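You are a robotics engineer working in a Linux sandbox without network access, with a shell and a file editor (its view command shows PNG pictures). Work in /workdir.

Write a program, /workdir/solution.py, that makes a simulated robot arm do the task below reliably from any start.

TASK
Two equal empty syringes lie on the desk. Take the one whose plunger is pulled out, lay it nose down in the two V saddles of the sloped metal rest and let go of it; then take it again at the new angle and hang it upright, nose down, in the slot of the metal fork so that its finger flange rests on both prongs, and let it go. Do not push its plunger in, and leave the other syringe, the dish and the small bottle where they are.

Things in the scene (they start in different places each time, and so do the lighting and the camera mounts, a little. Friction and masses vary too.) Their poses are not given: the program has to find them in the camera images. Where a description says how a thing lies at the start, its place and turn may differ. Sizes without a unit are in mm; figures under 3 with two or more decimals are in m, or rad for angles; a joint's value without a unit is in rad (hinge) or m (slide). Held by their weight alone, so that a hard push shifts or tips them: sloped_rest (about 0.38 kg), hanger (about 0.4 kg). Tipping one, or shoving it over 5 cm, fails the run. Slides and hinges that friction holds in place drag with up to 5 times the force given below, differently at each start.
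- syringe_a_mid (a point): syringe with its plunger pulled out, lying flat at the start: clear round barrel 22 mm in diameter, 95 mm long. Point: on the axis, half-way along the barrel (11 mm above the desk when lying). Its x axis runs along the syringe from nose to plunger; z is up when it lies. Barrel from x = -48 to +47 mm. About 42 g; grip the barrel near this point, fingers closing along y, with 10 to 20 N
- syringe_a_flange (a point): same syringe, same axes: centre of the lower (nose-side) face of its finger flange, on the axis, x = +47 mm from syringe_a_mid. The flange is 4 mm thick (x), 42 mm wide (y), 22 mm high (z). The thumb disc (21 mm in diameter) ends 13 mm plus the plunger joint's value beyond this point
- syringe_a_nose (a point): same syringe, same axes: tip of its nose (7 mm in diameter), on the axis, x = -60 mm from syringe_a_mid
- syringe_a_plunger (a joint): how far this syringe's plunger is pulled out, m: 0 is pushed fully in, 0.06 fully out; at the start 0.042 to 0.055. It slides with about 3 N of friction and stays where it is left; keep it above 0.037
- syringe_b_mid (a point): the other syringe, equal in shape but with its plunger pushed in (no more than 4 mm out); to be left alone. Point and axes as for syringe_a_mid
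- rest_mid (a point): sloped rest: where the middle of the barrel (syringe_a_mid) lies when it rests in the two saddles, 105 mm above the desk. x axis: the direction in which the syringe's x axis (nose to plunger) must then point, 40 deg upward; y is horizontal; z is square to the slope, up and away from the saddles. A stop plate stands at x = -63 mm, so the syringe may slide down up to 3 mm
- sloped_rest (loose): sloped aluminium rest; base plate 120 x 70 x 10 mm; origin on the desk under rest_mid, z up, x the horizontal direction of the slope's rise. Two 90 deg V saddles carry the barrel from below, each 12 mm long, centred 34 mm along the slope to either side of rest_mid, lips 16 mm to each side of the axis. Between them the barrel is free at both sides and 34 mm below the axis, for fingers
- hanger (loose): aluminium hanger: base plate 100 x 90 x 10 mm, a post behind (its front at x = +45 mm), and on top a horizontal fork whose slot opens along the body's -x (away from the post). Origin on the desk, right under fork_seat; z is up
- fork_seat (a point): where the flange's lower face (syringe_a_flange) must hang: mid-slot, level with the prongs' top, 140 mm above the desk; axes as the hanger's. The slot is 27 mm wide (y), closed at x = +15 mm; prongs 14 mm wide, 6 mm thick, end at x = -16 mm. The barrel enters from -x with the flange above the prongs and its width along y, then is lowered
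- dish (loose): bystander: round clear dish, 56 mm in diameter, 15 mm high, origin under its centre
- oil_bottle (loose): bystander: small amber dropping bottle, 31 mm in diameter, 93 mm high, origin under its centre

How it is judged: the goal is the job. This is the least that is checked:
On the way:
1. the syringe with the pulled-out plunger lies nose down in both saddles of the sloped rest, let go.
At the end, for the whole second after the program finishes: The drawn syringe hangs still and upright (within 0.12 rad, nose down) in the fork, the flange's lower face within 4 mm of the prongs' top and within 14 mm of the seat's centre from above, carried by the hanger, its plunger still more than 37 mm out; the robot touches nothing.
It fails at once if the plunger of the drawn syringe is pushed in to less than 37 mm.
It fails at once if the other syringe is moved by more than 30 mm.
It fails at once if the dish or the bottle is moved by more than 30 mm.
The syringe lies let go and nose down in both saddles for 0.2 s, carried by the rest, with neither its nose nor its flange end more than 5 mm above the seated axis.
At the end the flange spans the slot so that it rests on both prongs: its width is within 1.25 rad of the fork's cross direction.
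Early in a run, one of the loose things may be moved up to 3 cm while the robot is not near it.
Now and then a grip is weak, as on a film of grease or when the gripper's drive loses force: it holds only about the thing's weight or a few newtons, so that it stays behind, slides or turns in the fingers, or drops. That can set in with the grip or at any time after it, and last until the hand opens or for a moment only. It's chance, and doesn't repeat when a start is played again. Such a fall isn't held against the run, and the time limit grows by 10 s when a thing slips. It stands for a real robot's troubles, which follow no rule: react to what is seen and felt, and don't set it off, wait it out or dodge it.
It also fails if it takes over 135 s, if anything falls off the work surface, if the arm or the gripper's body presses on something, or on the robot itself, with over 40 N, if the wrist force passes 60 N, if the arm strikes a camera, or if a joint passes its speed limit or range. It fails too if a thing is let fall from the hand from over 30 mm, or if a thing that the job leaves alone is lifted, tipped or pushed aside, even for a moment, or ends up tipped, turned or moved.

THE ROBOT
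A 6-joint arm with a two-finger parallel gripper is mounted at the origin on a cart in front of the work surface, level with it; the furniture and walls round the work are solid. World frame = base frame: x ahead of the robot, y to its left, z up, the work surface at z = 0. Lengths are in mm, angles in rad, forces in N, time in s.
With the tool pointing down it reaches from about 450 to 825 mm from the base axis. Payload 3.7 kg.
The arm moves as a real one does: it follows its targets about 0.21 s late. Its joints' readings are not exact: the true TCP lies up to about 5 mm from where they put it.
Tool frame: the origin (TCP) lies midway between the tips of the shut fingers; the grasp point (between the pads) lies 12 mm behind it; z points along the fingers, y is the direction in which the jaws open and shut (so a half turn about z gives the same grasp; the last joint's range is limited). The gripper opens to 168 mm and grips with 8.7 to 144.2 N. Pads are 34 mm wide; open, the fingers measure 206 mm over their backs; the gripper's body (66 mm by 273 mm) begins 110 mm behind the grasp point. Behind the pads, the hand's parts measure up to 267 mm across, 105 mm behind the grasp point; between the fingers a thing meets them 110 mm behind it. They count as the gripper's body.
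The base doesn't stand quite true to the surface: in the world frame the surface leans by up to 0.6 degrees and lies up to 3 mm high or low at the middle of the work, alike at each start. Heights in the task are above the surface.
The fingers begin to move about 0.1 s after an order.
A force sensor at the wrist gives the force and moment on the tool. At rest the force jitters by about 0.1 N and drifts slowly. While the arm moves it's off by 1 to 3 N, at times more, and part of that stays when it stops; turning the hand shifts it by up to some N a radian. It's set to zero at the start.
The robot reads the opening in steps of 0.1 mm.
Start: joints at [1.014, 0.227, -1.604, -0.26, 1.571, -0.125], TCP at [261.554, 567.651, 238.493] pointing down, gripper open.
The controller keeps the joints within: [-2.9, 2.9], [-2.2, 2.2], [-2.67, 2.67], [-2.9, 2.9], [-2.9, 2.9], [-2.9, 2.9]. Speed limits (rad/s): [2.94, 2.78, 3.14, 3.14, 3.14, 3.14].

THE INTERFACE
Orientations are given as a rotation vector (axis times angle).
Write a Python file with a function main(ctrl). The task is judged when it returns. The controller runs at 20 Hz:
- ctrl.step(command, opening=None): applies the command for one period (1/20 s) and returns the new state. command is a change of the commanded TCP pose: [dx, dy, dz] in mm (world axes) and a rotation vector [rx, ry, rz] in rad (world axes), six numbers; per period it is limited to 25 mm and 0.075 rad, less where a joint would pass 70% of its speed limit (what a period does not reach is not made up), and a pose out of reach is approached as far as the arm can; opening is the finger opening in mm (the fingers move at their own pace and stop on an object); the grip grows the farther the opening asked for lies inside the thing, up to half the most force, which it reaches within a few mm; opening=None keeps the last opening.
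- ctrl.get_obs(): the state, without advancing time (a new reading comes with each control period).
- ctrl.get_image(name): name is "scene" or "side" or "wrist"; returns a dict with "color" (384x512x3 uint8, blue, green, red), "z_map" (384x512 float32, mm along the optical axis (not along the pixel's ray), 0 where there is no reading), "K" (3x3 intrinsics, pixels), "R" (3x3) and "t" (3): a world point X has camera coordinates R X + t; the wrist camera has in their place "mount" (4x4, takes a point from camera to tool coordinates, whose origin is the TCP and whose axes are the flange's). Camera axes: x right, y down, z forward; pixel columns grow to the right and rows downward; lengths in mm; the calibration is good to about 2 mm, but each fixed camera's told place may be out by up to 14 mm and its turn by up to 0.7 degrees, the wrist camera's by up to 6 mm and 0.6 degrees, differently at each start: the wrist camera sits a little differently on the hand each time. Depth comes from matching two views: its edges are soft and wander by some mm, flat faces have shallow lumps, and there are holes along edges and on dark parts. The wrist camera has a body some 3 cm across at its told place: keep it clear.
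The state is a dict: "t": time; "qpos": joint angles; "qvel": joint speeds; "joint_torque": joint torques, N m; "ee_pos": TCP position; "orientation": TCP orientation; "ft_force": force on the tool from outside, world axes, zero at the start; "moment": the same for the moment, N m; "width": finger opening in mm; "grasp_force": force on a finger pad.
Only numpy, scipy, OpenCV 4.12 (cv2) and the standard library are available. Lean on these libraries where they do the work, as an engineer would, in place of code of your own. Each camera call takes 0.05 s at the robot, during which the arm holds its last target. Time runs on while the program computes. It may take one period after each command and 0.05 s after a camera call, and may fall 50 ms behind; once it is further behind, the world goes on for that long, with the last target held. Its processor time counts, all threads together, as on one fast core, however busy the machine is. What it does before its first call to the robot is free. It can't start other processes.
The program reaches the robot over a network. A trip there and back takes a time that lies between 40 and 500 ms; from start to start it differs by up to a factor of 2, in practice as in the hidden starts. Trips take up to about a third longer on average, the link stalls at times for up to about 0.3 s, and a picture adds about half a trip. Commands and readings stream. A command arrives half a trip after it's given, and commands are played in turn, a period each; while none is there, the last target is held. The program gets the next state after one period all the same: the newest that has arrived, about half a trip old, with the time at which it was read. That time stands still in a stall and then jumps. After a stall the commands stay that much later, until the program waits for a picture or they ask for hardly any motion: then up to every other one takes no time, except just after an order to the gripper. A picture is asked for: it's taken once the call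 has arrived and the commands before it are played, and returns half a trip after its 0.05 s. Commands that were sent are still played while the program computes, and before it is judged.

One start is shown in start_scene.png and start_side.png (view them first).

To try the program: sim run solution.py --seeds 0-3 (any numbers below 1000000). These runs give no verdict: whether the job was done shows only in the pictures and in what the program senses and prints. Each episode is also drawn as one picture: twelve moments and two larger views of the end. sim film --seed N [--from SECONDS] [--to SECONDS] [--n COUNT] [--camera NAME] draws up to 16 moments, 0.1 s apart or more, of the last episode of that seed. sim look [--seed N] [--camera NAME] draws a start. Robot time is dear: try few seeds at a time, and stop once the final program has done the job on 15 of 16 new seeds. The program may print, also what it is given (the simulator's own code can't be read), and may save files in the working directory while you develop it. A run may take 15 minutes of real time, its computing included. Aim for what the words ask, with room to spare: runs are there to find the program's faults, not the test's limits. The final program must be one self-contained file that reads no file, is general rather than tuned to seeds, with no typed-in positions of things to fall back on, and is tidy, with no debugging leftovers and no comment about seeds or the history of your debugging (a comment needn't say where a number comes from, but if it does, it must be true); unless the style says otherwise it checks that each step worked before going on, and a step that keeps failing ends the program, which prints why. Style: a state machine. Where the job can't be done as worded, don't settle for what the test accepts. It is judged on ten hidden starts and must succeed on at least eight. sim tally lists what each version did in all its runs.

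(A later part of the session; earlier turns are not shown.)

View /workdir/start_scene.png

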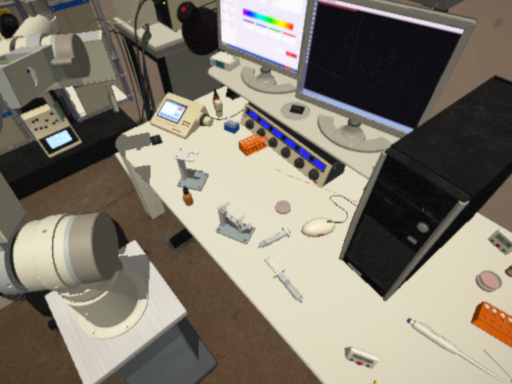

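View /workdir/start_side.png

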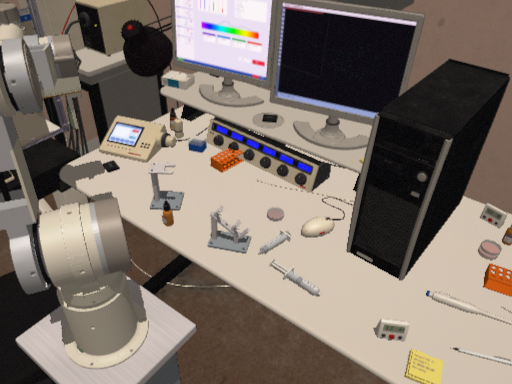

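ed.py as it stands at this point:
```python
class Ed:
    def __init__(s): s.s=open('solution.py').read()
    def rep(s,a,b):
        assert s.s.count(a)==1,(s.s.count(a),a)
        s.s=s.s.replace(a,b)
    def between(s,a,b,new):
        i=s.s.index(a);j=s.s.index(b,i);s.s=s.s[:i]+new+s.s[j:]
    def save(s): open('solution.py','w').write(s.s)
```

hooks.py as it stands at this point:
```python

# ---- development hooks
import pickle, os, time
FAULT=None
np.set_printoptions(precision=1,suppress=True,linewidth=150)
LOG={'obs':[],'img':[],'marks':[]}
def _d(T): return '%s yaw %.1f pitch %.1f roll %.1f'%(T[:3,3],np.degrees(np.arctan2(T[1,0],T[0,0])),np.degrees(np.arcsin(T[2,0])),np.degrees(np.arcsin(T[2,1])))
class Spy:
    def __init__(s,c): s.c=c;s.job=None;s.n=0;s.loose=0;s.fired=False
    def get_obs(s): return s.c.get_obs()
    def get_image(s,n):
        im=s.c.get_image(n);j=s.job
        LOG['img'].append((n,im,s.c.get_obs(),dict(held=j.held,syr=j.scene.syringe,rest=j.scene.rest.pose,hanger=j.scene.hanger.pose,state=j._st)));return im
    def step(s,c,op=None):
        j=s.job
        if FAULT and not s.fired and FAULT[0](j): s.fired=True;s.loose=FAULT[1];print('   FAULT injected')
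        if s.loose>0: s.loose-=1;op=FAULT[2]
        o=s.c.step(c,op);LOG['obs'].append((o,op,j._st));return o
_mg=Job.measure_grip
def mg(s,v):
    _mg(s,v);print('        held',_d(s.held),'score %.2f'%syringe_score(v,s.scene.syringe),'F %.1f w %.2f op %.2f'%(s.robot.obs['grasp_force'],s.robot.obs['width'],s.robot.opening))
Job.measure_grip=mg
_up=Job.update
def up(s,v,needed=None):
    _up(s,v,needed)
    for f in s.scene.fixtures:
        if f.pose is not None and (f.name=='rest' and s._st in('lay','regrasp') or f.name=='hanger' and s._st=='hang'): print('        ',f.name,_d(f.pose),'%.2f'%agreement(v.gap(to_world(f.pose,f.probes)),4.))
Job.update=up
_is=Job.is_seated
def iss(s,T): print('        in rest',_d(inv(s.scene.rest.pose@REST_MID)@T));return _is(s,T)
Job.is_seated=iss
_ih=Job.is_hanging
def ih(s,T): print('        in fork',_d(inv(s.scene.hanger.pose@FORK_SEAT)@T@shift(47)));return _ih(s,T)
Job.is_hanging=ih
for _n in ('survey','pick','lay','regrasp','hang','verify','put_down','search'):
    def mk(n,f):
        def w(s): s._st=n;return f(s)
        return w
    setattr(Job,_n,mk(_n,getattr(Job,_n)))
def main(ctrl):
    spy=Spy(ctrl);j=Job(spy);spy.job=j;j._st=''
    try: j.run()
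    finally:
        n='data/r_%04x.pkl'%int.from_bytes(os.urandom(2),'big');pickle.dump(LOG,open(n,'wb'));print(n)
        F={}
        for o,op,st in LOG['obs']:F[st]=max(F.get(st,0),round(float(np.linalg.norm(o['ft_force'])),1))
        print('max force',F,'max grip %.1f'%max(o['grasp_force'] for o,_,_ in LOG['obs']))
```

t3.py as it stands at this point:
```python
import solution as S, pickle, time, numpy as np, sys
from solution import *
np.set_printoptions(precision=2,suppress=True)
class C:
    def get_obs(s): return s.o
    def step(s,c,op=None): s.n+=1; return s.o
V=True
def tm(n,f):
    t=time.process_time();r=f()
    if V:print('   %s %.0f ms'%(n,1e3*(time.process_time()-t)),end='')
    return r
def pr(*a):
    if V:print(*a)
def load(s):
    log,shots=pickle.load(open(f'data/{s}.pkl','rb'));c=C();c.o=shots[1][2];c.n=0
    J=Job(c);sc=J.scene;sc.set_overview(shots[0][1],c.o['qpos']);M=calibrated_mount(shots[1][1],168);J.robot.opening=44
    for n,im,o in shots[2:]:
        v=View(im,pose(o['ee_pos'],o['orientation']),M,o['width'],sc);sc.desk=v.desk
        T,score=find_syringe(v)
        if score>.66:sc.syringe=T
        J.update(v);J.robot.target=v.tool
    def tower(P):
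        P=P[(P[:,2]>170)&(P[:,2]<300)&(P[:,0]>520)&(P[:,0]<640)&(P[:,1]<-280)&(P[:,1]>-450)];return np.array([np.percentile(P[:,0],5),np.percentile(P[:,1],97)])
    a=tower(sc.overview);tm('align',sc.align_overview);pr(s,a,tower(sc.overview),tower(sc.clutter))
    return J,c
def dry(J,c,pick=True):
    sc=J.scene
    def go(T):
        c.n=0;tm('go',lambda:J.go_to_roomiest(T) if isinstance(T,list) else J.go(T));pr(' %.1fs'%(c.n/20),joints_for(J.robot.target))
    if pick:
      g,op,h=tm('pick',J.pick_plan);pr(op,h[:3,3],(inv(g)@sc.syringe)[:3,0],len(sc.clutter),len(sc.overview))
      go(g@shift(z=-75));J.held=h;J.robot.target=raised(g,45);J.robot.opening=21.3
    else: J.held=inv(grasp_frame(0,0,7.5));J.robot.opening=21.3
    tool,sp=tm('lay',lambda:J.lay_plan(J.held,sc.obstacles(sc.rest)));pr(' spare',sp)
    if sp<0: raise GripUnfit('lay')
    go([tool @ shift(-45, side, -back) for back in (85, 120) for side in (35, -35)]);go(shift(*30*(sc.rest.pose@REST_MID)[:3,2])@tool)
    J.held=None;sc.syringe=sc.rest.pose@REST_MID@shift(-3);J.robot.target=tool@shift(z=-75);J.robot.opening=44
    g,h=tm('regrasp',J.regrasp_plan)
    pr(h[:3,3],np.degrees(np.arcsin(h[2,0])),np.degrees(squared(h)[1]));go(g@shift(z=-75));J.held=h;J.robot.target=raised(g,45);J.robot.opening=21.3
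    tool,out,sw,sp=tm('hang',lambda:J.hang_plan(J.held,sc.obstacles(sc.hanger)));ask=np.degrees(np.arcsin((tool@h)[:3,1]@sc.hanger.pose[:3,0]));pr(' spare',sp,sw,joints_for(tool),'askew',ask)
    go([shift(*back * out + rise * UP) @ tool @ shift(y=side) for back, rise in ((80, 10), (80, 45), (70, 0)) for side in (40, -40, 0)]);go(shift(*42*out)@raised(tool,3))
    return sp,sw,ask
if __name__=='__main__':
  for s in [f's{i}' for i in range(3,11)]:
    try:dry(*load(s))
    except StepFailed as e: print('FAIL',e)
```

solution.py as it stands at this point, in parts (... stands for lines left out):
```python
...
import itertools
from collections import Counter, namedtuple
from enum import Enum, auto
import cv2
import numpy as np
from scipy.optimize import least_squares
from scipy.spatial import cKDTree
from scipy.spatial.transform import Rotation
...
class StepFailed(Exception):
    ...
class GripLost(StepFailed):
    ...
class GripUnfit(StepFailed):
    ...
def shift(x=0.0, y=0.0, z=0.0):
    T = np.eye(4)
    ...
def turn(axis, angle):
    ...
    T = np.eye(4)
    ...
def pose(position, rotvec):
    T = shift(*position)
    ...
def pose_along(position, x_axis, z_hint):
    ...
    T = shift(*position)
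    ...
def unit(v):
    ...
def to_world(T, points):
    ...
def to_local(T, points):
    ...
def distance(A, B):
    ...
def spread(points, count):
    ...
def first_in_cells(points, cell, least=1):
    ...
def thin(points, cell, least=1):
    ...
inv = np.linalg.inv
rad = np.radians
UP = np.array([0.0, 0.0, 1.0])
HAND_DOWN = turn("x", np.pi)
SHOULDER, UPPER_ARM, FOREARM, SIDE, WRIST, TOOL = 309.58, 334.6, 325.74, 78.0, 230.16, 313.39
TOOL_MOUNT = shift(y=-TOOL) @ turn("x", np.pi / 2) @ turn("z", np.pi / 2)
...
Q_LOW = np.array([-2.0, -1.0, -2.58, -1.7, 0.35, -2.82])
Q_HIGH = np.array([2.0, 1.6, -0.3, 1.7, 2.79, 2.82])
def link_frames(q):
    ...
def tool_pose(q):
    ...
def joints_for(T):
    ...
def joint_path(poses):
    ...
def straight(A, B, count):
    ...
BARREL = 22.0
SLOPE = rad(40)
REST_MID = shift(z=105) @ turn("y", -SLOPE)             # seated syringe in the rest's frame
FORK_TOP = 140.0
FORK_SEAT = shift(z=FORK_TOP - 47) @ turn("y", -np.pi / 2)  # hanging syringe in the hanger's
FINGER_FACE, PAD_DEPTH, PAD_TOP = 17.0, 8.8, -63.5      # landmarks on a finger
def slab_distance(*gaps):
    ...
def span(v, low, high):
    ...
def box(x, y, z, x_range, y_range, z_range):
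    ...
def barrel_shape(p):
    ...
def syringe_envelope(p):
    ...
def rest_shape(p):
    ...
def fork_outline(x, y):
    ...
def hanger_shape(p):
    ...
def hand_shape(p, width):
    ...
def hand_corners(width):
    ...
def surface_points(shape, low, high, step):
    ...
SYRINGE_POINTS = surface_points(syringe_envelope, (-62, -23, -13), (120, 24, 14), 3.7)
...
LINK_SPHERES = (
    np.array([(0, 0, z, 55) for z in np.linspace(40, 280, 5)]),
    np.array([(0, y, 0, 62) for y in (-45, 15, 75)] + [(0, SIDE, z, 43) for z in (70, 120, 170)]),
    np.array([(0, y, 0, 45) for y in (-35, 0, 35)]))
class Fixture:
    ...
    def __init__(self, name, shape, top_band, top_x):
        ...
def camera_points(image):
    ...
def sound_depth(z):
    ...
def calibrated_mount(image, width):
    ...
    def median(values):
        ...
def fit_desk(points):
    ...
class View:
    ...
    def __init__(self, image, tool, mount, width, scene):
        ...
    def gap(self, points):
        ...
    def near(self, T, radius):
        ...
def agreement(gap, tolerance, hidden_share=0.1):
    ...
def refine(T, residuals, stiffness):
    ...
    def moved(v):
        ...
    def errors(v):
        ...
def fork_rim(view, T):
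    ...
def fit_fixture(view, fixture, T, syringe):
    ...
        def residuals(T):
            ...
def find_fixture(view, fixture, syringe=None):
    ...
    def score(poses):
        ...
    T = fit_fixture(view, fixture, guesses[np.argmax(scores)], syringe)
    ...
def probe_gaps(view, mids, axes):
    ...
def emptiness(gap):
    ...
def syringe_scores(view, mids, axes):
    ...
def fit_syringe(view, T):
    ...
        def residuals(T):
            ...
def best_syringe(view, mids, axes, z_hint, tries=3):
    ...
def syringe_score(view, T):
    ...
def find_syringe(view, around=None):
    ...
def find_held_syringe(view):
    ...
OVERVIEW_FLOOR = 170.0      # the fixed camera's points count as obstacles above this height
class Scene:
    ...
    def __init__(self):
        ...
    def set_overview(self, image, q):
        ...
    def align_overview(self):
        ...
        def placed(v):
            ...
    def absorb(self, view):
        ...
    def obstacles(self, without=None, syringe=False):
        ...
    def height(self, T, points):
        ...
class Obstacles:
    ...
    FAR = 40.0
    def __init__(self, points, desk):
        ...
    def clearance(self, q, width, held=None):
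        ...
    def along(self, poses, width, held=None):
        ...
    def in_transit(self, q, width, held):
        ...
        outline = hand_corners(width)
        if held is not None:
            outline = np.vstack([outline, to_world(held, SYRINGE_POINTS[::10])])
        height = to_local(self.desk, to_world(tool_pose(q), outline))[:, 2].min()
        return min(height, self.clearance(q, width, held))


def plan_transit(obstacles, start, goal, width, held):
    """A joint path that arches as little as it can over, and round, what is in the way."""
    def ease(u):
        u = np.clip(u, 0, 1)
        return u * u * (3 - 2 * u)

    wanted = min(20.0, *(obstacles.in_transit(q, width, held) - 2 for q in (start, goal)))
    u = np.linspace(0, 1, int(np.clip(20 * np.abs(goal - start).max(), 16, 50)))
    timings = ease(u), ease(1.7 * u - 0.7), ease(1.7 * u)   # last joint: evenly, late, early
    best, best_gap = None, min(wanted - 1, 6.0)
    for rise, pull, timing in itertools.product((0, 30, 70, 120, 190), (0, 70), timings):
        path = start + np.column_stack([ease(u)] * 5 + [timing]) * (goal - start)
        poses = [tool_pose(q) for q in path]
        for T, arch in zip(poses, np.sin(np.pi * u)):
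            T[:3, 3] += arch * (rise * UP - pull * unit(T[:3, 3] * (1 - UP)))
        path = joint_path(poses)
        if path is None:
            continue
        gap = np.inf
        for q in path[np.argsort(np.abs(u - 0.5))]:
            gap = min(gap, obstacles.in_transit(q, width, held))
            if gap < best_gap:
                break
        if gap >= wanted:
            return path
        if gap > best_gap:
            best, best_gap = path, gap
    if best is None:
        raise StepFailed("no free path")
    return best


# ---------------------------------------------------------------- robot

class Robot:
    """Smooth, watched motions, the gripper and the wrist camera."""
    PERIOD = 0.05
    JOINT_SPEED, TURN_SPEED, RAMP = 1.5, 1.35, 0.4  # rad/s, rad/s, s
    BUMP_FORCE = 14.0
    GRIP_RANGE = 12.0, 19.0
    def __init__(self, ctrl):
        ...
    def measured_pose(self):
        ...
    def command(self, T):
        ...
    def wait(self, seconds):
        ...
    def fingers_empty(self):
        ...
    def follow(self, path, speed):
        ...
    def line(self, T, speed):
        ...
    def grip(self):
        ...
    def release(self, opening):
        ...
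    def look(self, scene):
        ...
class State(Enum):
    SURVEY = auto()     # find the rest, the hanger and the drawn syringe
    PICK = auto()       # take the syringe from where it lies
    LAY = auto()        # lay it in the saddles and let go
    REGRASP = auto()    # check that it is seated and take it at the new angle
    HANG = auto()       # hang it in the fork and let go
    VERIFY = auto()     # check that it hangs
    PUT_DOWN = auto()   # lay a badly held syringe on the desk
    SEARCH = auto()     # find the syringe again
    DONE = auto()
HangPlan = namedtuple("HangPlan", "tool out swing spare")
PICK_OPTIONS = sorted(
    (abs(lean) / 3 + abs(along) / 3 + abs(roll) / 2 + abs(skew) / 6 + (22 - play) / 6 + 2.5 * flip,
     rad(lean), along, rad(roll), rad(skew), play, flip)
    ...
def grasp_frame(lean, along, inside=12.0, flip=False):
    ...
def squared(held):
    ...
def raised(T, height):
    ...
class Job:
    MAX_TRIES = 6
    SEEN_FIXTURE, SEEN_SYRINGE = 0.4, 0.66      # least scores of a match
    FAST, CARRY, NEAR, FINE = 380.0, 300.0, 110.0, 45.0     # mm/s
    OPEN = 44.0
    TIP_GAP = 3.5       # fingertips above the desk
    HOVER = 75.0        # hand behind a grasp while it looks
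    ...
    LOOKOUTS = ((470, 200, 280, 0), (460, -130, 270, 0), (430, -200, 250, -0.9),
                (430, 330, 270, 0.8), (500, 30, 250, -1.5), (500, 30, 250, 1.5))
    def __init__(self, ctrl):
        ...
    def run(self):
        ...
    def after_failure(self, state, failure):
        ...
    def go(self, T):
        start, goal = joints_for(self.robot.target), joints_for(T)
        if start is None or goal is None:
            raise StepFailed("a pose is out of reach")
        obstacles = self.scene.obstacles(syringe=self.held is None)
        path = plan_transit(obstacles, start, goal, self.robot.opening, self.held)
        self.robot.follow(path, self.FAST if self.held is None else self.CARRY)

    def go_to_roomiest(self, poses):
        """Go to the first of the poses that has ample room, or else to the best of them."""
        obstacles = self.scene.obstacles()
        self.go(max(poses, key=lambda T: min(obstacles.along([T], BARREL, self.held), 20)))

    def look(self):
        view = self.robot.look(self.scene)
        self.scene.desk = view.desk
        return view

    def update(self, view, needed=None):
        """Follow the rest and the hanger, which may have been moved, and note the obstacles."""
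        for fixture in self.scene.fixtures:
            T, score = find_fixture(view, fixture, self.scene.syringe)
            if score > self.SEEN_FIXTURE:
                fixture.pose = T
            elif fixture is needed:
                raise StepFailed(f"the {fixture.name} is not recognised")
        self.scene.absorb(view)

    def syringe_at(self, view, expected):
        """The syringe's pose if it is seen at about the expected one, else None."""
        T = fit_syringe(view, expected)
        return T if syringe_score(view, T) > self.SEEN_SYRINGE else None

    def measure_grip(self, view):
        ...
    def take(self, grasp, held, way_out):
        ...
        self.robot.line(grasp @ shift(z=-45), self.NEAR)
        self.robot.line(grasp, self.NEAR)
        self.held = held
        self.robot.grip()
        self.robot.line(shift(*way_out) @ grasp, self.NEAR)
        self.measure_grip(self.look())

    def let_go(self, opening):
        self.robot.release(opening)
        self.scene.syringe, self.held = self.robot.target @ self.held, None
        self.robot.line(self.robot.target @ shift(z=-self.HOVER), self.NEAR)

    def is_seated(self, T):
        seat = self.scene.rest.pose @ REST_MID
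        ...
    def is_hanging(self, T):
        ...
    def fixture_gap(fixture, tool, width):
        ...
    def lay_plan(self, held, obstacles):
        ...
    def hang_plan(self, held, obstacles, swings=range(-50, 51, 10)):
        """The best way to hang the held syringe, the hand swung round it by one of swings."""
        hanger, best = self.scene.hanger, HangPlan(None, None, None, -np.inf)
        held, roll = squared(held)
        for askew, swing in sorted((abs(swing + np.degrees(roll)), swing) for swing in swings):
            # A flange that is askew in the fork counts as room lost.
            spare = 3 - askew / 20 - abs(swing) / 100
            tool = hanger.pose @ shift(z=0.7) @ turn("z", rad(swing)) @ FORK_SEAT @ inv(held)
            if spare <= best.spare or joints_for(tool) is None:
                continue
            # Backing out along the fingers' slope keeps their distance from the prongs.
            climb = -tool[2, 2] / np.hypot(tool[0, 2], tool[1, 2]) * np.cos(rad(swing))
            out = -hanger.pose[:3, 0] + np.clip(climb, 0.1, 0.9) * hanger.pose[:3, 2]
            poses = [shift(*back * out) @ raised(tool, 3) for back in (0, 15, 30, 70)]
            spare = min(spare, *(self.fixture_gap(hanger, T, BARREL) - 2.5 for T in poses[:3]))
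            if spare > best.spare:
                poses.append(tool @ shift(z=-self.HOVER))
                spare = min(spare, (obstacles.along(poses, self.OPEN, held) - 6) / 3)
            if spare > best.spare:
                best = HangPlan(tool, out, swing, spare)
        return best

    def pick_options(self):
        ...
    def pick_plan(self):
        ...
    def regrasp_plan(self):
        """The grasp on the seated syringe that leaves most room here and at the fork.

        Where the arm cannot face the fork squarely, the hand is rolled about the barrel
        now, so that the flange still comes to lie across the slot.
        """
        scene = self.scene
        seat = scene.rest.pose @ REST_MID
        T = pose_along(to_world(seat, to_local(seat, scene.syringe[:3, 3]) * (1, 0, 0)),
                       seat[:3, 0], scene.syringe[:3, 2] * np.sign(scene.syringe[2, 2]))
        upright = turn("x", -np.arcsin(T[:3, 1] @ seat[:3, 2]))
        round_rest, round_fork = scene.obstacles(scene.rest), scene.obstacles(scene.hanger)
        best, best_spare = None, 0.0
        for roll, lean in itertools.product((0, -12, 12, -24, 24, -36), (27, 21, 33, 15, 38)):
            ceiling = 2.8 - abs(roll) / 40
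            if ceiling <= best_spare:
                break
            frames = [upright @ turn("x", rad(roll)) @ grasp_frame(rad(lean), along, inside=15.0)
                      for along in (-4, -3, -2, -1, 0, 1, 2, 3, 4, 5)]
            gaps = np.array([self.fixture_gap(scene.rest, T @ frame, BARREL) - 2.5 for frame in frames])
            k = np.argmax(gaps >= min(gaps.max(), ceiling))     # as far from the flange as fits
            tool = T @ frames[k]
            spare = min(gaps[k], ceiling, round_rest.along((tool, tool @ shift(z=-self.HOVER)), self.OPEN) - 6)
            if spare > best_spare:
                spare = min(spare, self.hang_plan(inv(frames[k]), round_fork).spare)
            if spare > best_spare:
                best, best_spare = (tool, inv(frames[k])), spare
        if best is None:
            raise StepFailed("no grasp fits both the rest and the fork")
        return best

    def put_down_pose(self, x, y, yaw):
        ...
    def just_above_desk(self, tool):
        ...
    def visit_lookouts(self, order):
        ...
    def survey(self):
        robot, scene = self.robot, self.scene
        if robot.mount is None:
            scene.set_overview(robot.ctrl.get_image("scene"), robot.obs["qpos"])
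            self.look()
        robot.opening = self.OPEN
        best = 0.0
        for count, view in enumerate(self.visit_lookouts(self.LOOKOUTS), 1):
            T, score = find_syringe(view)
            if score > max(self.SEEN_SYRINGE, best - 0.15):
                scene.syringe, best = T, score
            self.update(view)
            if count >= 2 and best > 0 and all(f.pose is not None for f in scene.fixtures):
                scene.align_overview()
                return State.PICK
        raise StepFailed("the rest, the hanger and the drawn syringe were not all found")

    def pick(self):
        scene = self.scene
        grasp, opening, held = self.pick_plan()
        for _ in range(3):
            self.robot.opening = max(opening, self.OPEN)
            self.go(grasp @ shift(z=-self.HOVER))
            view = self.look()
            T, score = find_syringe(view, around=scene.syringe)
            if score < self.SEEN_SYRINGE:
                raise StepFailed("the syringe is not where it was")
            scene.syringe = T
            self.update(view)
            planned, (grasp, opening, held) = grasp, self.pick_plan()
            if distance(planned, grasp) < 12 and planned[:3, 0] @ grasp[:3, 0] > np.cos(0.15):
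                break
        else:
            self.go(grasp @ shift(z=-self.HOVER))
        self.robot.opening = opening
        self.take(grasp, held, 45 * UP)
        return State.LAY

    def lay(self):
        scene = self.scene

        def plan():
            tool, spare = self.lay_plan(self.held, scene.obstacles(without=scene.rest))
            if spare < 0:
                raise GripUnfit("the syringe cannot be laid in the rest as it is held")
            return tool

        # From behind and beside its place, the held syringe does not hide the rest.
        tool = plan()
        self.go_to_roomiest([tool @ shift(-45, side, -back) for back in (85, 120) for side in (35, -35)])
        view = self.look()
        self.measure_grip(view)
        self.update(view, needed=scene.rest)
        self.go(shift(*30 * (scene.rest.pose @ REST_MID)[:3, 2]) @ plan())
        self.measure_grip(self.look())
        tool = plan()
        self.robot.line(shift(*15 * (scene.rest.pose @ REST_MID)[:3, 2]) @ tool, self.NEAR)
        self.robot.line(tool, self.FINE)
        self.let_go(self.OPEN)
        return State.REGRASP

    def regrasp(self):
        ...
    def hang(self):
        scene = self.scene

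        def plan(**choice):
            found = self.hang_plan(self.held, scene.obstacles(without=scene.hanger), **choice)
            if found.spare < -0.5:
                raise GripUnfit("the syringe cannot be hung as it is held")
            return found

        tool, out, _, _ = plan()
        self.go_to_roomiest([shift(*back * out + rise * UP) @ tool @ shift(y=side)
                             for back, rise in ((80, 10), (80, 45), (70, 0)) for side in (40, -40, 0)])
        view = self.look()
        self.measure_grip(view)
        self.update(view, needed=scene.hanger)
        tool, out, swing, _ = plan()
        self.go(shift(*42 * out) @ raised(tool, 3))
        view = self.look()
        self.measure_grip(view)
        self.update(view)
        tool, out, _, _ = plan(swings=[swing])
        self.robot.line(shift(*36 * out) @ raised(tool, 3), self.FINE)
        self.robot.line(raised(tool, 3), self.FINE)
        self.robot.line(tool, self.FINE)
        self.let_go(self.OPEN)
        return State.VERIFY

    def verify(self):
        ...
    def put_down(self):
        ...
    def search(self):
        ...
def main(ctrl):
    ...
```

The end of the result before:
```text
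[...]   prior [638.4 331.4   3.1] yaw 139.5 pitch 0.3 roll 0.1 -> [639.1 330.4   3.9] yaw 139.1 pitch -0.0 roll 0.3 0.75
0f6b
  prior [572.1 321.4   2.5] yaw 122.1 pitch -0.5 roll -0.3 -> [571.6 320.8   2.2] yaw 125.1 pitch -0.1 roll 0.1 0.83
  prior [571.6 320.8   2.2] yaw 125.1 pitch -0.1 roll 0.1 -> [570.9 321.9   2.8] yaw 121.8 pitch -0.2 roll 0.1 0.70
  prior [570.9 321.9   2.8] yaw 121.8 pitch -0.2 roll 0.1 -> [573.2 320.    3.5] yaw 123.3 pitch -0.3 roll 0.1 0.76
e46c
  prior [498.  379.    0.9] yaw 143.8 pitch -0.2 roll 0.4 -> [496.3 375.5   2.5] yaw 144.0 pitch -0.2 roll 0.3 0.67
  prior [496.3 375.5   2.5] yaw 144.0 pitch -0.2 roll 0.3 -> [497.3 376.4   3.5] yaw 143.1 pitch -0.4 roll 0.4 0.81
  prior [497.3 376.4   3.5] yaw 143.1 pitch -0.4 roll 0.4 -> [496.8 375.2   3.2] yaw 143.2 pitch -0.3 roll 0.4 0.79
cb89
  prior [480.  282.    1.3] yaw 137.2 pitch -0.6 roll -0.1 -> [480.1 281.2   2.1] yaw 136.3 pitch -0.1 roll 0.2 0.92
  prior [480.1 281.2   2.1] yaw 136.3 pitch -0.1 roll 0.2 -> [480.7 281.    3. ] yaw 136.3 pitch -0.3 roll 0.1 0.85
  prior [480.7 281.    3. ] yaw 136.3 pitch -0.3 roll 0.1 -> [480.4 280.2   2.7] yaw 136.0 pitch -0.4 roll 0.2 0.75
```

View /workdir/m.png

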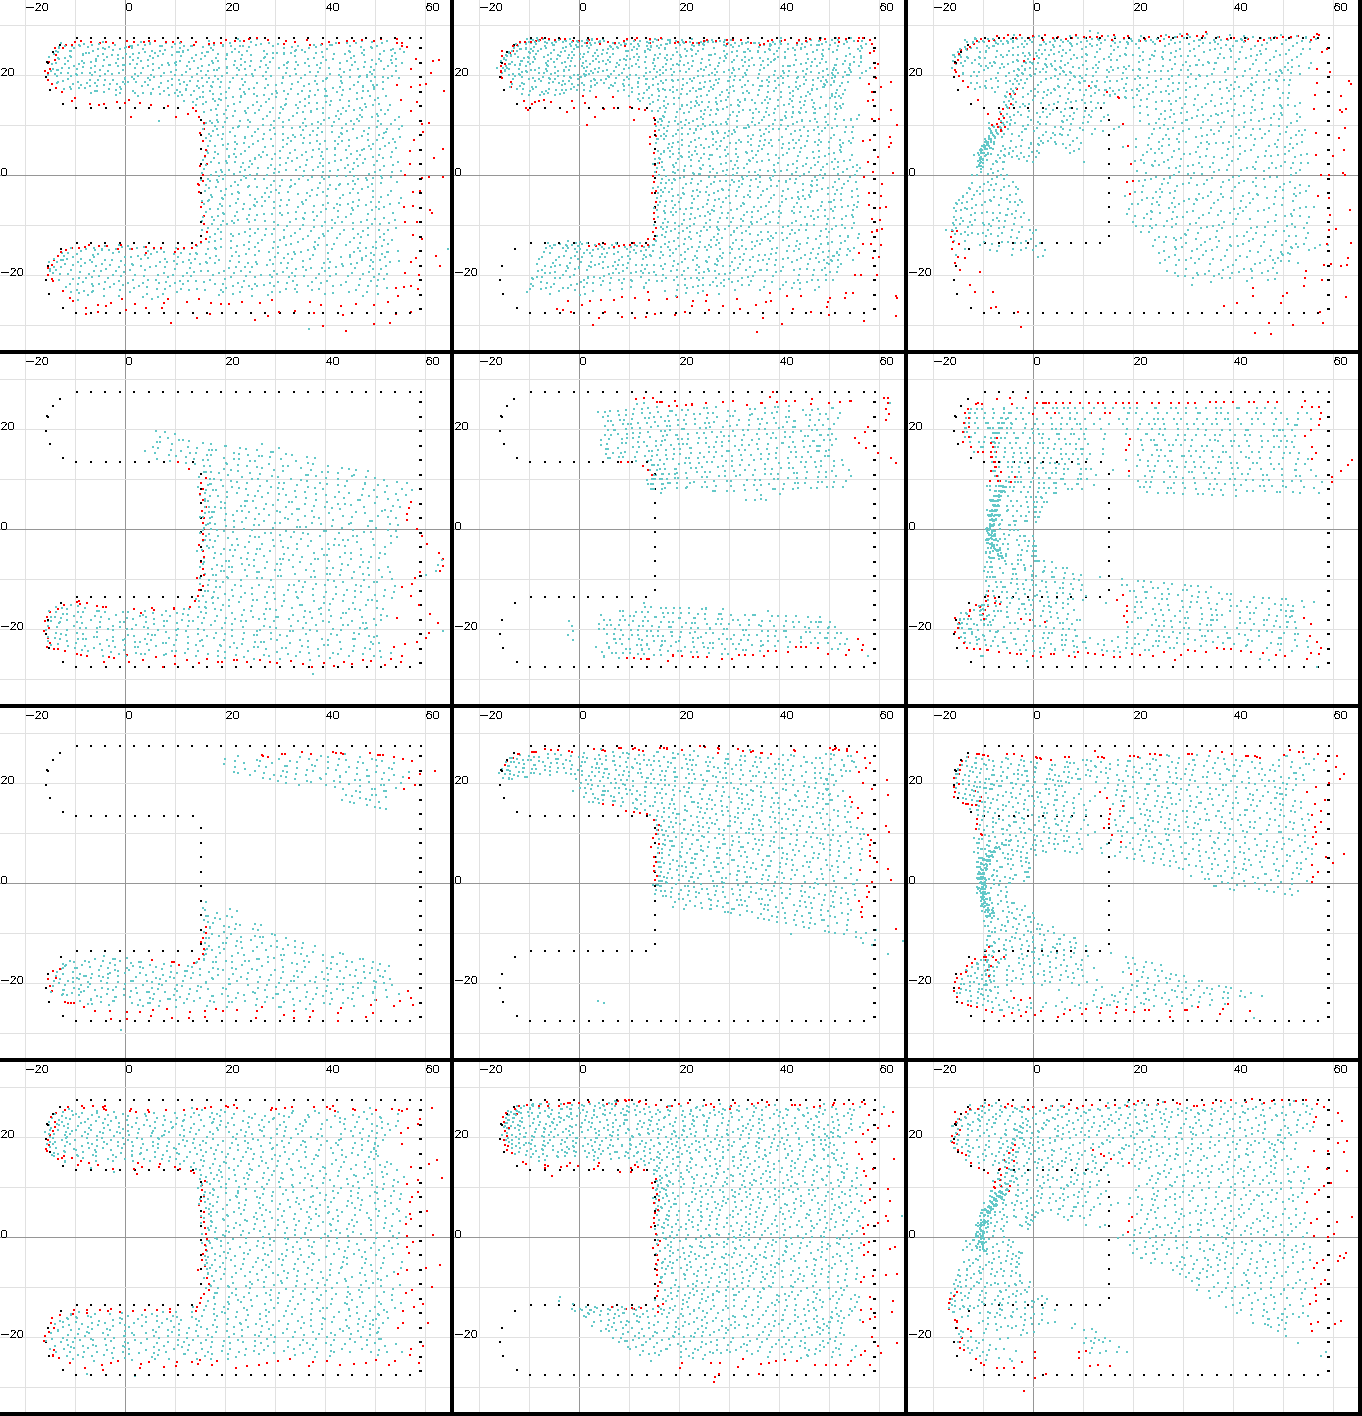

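```bash
cd /workdir; python3 - <<'E'
from ed import *
e=Ed()
e.between('def plan_transit','# ---------------------------------------------------------------- robot','''def transit_shapes():
    """Pairs of control points for a path: each a share of every joint's way and a tool offset.

    Ever higher arches come first, then ever wilder random curves.
    """
    for rise in (0, 40, 90, 150, 220):
        yield (0.15, rise * UP), (0.85, rise * UP)
    rng = np.random.default_rng(0)
    for wild in np.linspace(0.4, 1.3, 500):
        yield [(np.repeat(share + wild * rng.uniform(-0.8, 0.8, 3), (1, 4, 1)),
                wild * rng.uniform((-200, -200, 0), (60, 200, 250))) for share in (0.25, 0.75)]


def plan_transit(obstacles, start, goal, width, held):
    """A Bezier curve in joint space that keeps clear of what is in the way."""
    ends = min(obstacles.in_transit(q, width, held) for q in (start, goal))
    wanted = min(20.0, ends - 2)
    u = np.linspace(0, 1, int(np.clip(25 * np.abs(goal - start).max(), 16, 70)))[:, None]
    weights = np.hstack([(1 - u) ** 3, 3 * u * (1 - u) ** 2, 3 * u ** 2 * (1 - u), u ** 3])
    order = np.argsort(np.arange(len(u)) % 7, kind="stable")    # coarse first, to fail early
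    best, best_gap = None, min(wanted - 1, 6.0)
    for tried, shape in enumerate(transit_shapes()):
        controls = [joints_for(shift(*offset) @ tool_pose(start + share * (goal - start)))
                    for share, offset in shape]
        if any(q is None for q in controls):
            continue
        path, gap = weights @ np.array([start, *controls, goal]), np.inf
        for q in path[order]:
            gap = min(gap, obstacles.in_transit(q, width, held))
            if gap <= best_gap:
                break
        else:
            best, best_gap = path, gap
        if best is not None and best_gap >= wanted - tried / 30:
            break
    if best is None:
        raise StepFailed("no free path")
    return best


''')
e.between('    def go_to_roomiest','    def look(self):','''    def go_to_lookout(self, poses, fixture):
        """Go to the pose that has room and from which the held syringe hides least of a fixture."""
        obstacles = self.scene.obstacles()
        top = to_world(fixture.pose, fixture.probes[fixture.probes[:, 2] > 20])

        def merit(T):
            camera = self.robot.mount[:3, 3]
            rays = camera + np.linspace(0.35, 1, 25)[:, None, None] * (to_local(T, top) - camera)
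            hidden = syringe_envelope(to_local(self.held, rays.reshape(-1, 3))).reshape(25, -1) < 3
            return min(obstacles.along([T], BARREL, self.held), 20) - 15 * hidden.any(axis=0).mean()

        self.go(max(poses, key=merit))

''')
e.rep('''self.go_to_roomiest([tool @ shift(-45, side, -back) for back in (85, 120) for side in (35, -35)])''',
'''self.go_to_lookout([tool @ shift(-45, side, -back)
                            for back in (85, 120) for side in (40, -45)], scene.rest)''')
e.rep('''self.go_to_roomiest([shift(*back * out + rise * UP) @ tool @ shift(y=side)
                             for back, rise in ((80, 10), (80, 45), (70, 0)) for side in (40, -40, 0)])''',
'''self.go_to_lookout([shift(*back * out + rise * UP) @ tool @ shift(y=side)
                            for back, rise in ((70, 0), (80, 10), (80, 45))
                            for side in (0, 25, -25, 45, -45, 65, -65)], scene.hanger)''')
e.between('    def update(self','    def syringe_at','''    def update(self, view, needed=None, partly_hidden=False):
        """Follow the rest and the hanger, which may have been moved, and note the obstacles."""
        for fixture in self.scene.fixtures:
            T, score = find_fixture(view, fixture, self.scene.syringe)
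            if score > self.SEEN_FIXTURE:
                if partly_hidden and distance(T, fixture.pose) < 4:
                    T = straight(fixture.pose, T, 3)[1]     # trust it half
                fixture.pose = T
            elif fixture is needed:
                raise StepFailed(f"the {fixture.name} is not recognised")
        self.scene.absorb(view)

''')
e.rep('''        self.update(view)
        if not self.is_seated''','''        self.update(view, partly_hidden=True)
        if not self.is_seated''')
e.rep('''        self.update(view)
        tool, out, _, _ = plan(swings''','''        self.update(view, partly_hidden=True)
        tool, out, _, _ = plan(swings''')
e.rep('hanger.pose @ shift(z=0.7)','hanger.pose @ shift(z=1.0)')
e.between('        seat = scene.rest.pose @ REST_MID\n        T = pose_along(to_world','        round_rest, round_fork','''        normal = (scene.rest.pose @ REST_MID)[:3, 2]
        T = scene.syringe @ turn("x", np.pi * (scene.syringe[:3, 2] @ normal < 0))
        upright = turn("x", -np.arcsin(T[:3, 1] @ normal))
''')
e.rep('''        self.let_go(self.OPEN)
        return State.REGRASP''','''        self.let_go(self.OPEN)
        scene.syringe = scene.rest.pose @ REST_MID @ shift(-2)     # it slides towards the stop
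        return State.REGRASP''')
e.rep('''        self.scene.syringe, self.held = self.robot.target @ self.held, None''','''        self.scene.syringe, self.held = self.robot.target @ self.held, None''')
e.s=e.s.replace('self.let_go(self.OPEN)','self.let_go()').replace('''def let_go(self, opening):
        self.robot.release(opening)''','''def let_go(self):
        self.robot.release(self.OPEN)''')
e.save()
s=open('hooks.py').read().replace('def up(s,v,needed=None):\n    _up(s,v,needed)','def up(s,v,needed=None,**k):\n    _up(s,v,needed,**k)');open('hooks.py','w').write(s)
s=open('t3.py').read()
s=s.replace("def go(T):","def go(T,f=None):").replace("J.go_to_roomiest(T)","J.go_to_lookout(T,f)").replace("for side in (35, -35)])","for side in (40, -45)],sc.rest)").replace("in ((80, 10), (80, 45), (70, 0)) for side in (40, -40, 0)])","in ((70,0),(80, 10), (80, 45)) for side in (0,25,-25,45,-45,65,-65)],sc.hanger)").replace("J.robot.opening=44\n    for n","J.robot.opening=44;J.robot.mount=M\n    for n")
s=s.replace("c.n=0;tm('go'","tm('go'").replace("pr(op,h","J.info=(op,h[0,3],h[0,0]);pr(op,h").replace("go(g@shift(z=-75));J.held=h;J.robot.target=raised(g,45);J.robot.opening=21.3\n    else","J.robot.opening=max(op,44);go(g@shift(z=-75));J.held=h;J.robot.target=raised(g,45);J.robot.opening=21.3\n    else")
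open('t3.py','w').write(s)
E
cat > mc.py <<'E'
from t3 import *
import t3,traceback
t3.V=False
J,c=load('s5');sc=J.scene;T0=J.robot.target.copy()
P=sc.clutter;static=P[(P[:,0]>690)|((P[:,0]>575)&(P[:,1]<-170))|(P[:,1]>440)]
bottle=np.array([(r*np.cos(a),r*np.sin(a),z) for r,z in((15.5,30),(15.5,55),(8,75),(7,93),(0,93)) for a in np.arange(0,6.3,.5)])
B=SYRINGE_POINTS[(SYRINGE_POINTS[:,0]<62)&(SYRINGE_POINTS[:,2]>0)][::3]
def rnd(rng,r,az,yaw,z=0):
    r=rng.uniform(*r);a=rad(rng.uniform(*az));return sc.desk@shift(r*np.cos(a),r*np.sin(a),z)@turn('z',a+rad(rng.uniform(*yaw)))
for k in range(int(sys.argv[1]),int(sys.argv[2])):
    rng=np.random.default_rng(k)
    while True:
        H=rnd(rng,(510,745),(23,43),(83,117));R=rnd(rng,(445,660),(-4,20),(88,120));A=rnd(rng,(460,640),(-42,-3),(0,360),11);Bp=rnd(rng,(460,640),(-42,-3),(0,360),11);O=rnd(rng,(410,580),(5,30),(0,1))
        sets=[to_world(H,sc.hanger.points[::9]),to_world(R,sc.rest.points[::9]),to_world(A,SYRINGE_POINTS[::5]),to_world(Bp,B),to_world(O,bottle),static[static[:,2]<100]]
        if all(cKDTree(a[:,:2]).query(b[:,:2])[0].min()>(25 if j<5 else 12) for (i,a),(j,b) in itertools.combinations(enumerate(sets),2)) and not ((sets[2][:,0]>570)&(sets[2][:,1]<-330)).any():break
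    sc.hanger.pose,sc.rest.pose,sc.syringe=H,R,A;sc.clutter=np.vstack([static,sets[3],sets[4]]);J.held=None;J.robot.target=T0;J.robot.opening=44;c.n=0;t=time.process_time()
    f=lambda T:'(%d,%d,%d)'%(T[0,3],T[1,3],np.degrees(np.arctan2(T[1,0],T[0,0])))
    try: r=dry(J,c);msg='ok spare %.1f swing %d askew %d'%r+' op %d x %d c %.1f'%J.info
    except StepFailed as e: msg='FAIL %s %s'%(e,[x.line[:40] for x in traceback.extract_tb(e.__traceback__) if x.name=='dry'])
    print(k,msg,'A',f(A),'R',f(R),'H',f(H),'O',f(O),'cpu %.1f move %.1f'%(time.process_time()-t,c.n/20),flush=True)
E
export OPENBLAS_NUM_THREADS=1; for i in 0 1 2 3; do python3 mc.py $((i*50)) $((i*50+50)) > mc$i.txt & done; wait; cat mc?.txt > mc.txt; grep -c ok mc.txt; grep FAIL mc.txt; awk '{print $(NF-2)}' mc.txt | sort -n | awk '{a[NR]=$1}END{print a[100],a[180],a[NR]}'; grep ok mc.txt | head -30
```

```text
196
21 FAIL no room to grasp the syringe ["g,op,h=tm('pick',J.pick_plan);J.info=(op"] A (615,-157,13) R (579,-37,104) H (467,383,131) O (411,38,5) cpu 0.5 move 0.0
39 FAIL no grasp fits both the rest and the fork ["g,h=tm('regrasp',J.regrasp_plan)"] A (493,-319,-128) R (636,152,111) H (659,306,112) O (456,82,10) cpu 0.8 move 7.2
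68 FAIL no grasp fits both the rest and the fork ["g,h=tm('regrasp',J.regrasp_plan)"] A (427,-213,50) R (554,181,114) H (435,266,133) O (420,62,8) cpu 0.7 move 3.8
85 FAIL no grasp fits both the rest and the fork ["g,h=tm('regrasp',J.regrasp_plan)"] A (481,-139,47) R (523,161,130) H (439,279,131) O (368,207,30) cpu 0.5 move 3.5
0.4 0.9 1.8
0 ok spare 3.0 swing 0 askew 0 op 44 x 0 c 1.0 A (463,-131,-142) R (506,54,95) H (420,356,141) O (534,217,22) cpu 0.4 move 10.0
1 ok spare 3.0 swing 0 askew 0 op 44 x -5 c 1.0 A (547,-267,171) R (647,39,105) H (468,421,129) O (423,194,25) cpu 0.8 move 12.0
2 ok spare 1.0 swing -10 askew 9 op 44 x 0 c 1.0 A (449,-202,-143) R (548,141,104) H (671,301,114) O (364,205,30) cpu 0.8 move 9.6
3 ok spare 2.8 swing -10 askew -2 op 44 x 0 c 1.0 A (466,-252,96) R (526,47,122) H (564,288,135) O (535,185,19) cpu 0.5 move 7.7
4 ok spare 2.8 swing -10 askew -2 op 44 x 0 c 1.0 A (578,-100,70) R (548,117,126) H (444,308,148) O (485,209,24) cpu 0.4 move 7.0
5 ok spare 3.0 swing 0 askew 0 op 33 x 0 c 1.0 A (510,-263,-99) R (582,-14,108) H (567,358,122) O (437,184,23) cpu 0.5 move 9.1
6 ok spare 2.8 swing -10 askew -2 op 44 x 0 c 1.0 A (574,-109,-20) R (607,69,94) H (656,295,115) O (416,87,12) cpu 0.4 move 7.1
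7 ok spare 2.8 swing -10 askew -2 op 44 x 0 c 1.0 A (418,-329,-49) R (474,54,102) H (529,381,141) O (519,205,21) cpu 0.4 move 8.2
8 ok spare 3.0 swing 0 askew 0 op 44 x 0 c 1.0 A (404,-354,-156) R (479,-29,87) H (488,416,136) O (439,199,25) cpu 0.4 move 10.6
9 ok spare 0.6 swing -30 askew 17 op 44 x 0 c 1.0 A (611,-66,3) R (596,139,130) H (626,343,132) O (370,178,26) cpu 0.8 move 7.0
10 ok spare 3.0 swing 0 askew 0 op 51 x 0 c 1.0 A (486,-138,137) R (562,34,112) H (531,333,122) O (414,226,29) cpu 0.3 move 7.3
11 ok spare 3.0 swing 0 askew 0 op 44 x 0 c 1.0 A (377,-284,-55) R (451,-3,117) H (453,294,136) O (511,107,12) cpu 0.3 move 8.0
12 ok spare 2.8 swing -10 askew -2 op 44 x 0 c 1.0 A (523,-150,112) R (567,56,94) H (629,355,127) O (451,165,20) cpu 0.6 move 7.5
13 ok spare 1.7 swing -20 askew -4 op 44 x 0 c 1.0 A (413,-246,-102) R (618,195,114) H (538,371,145) O (573,80,8) cpu 0.9 move 9.9
14 ok spare 1.1 swing 0 askew -24 op 44 x 0 c 1.0 A (410,-346,42) R (557,201,134) H (465,339,142) O (391,214,29) cpu 0.9 move 8.1
15 ok spare 3.0 swing 0 askew 0 op 61 x 0 c 1.0 A (463,-403,126) R (542,26,111) H (491,263,121) O (391,211,29) cpu 0.6 move 11.9
16 ok spare 3.0 swing 0 askew 0 op 44 x 0 c 1.0 A (610,-93,7) R (510,98,99) H (547,337,117) O (403,165,23) cpu 0.1 move 6.6
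17 ok spare 3.0 swing 0 askew 0 op 51 x 0 c 1.0 A (510,-184,142) R (446,2,93) H (428,292,138) O (431,107,14) cpu 0.2 move 7.3
18 ok spare 3.0 swing 0 askew 0 op 44 x 0 c 1.0 A (561,-112,-8) R (568,113,103) H (407,315,143) O (472,173,20) cpu 0.2 move 7.1
19 ok spare 3.0 swing 0 askew 0 op 92 x 5 c -1.0 A (560,-215,91) R (457,27,114) H (455,403,133) O (449,166,21) cpu 0.5 move 8.7
20 ok spare 3.0 swing 0 askew 0 op 44 x 0 c 1.0 A (391,-333,47) R (655,33,105) H (526,396,123) O (559,98,10) cpu 0.4 move 7.8
22 ok spare 3.0 swing 0 askew 0 op 44 x 0 c 1.0 A (443,-270,176) R (580,-32,110) H (498,220,122) O (402,95,13) cpu 0.7 move 11.1
23 ok spare 2.2 swing -10 askew 9 op 33 x 0 c 1.0 A (539,-205,-74) R (562,138,102) H (499,334,140) O (424,159,21) cpu 0.6 move 8.1
24 ok spare 1.8 swing -30 askew 17 op 44 x 0 c 1.0 A (391,-290,92) R (520,35,95) H (626,340,143) O (397,116,16) cpu 0.6 move 7.6
25 ok spare 3.0 swing 0 askew 0 op 44 x -5 c 1.0 A (470,-179,7) R (608,-38,87) H (440,336,143) O (508,181,19) cpu 0.4 move 7.5
26 ok spare 3.0 swing 0 askew 0 op 44 x 0 c -1.0 A (441,-366,124) R (552,184,128) H (457,365,122) O (443,105,14) cpu 0.3 move 9.3
27 ok spare 2.8 swing -10 askew -2 op 44 x 0 c 1.0 A (522,-79,67) R (457,165,132) H (462,340,152) O (529,224,23) cpu 0.3 move 7.0
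28 ok spare 3.0 swing 0 askew 0 op 44 x 0 c 1.0 A (435,-286,-176) R (577,-36,89) H (528,264,127) O (401,224,30) cpu 0.4 move 11.1
29 ok spare 2.8 swing -10 askew -2 op 44 x 0 c 1.0 A (449,-216,-10) R (448,74,128) H (494,338,142) O (395,215,29) cpu 0.4 move 7.6
30 ok spare 3.0 swing 0 askew 0 op 44 x 0 c 1.0 A (388,-282,-42) R (507,34,100) H (475,283,130) O (480,193,22) cpu 0.3 move 7.3
```

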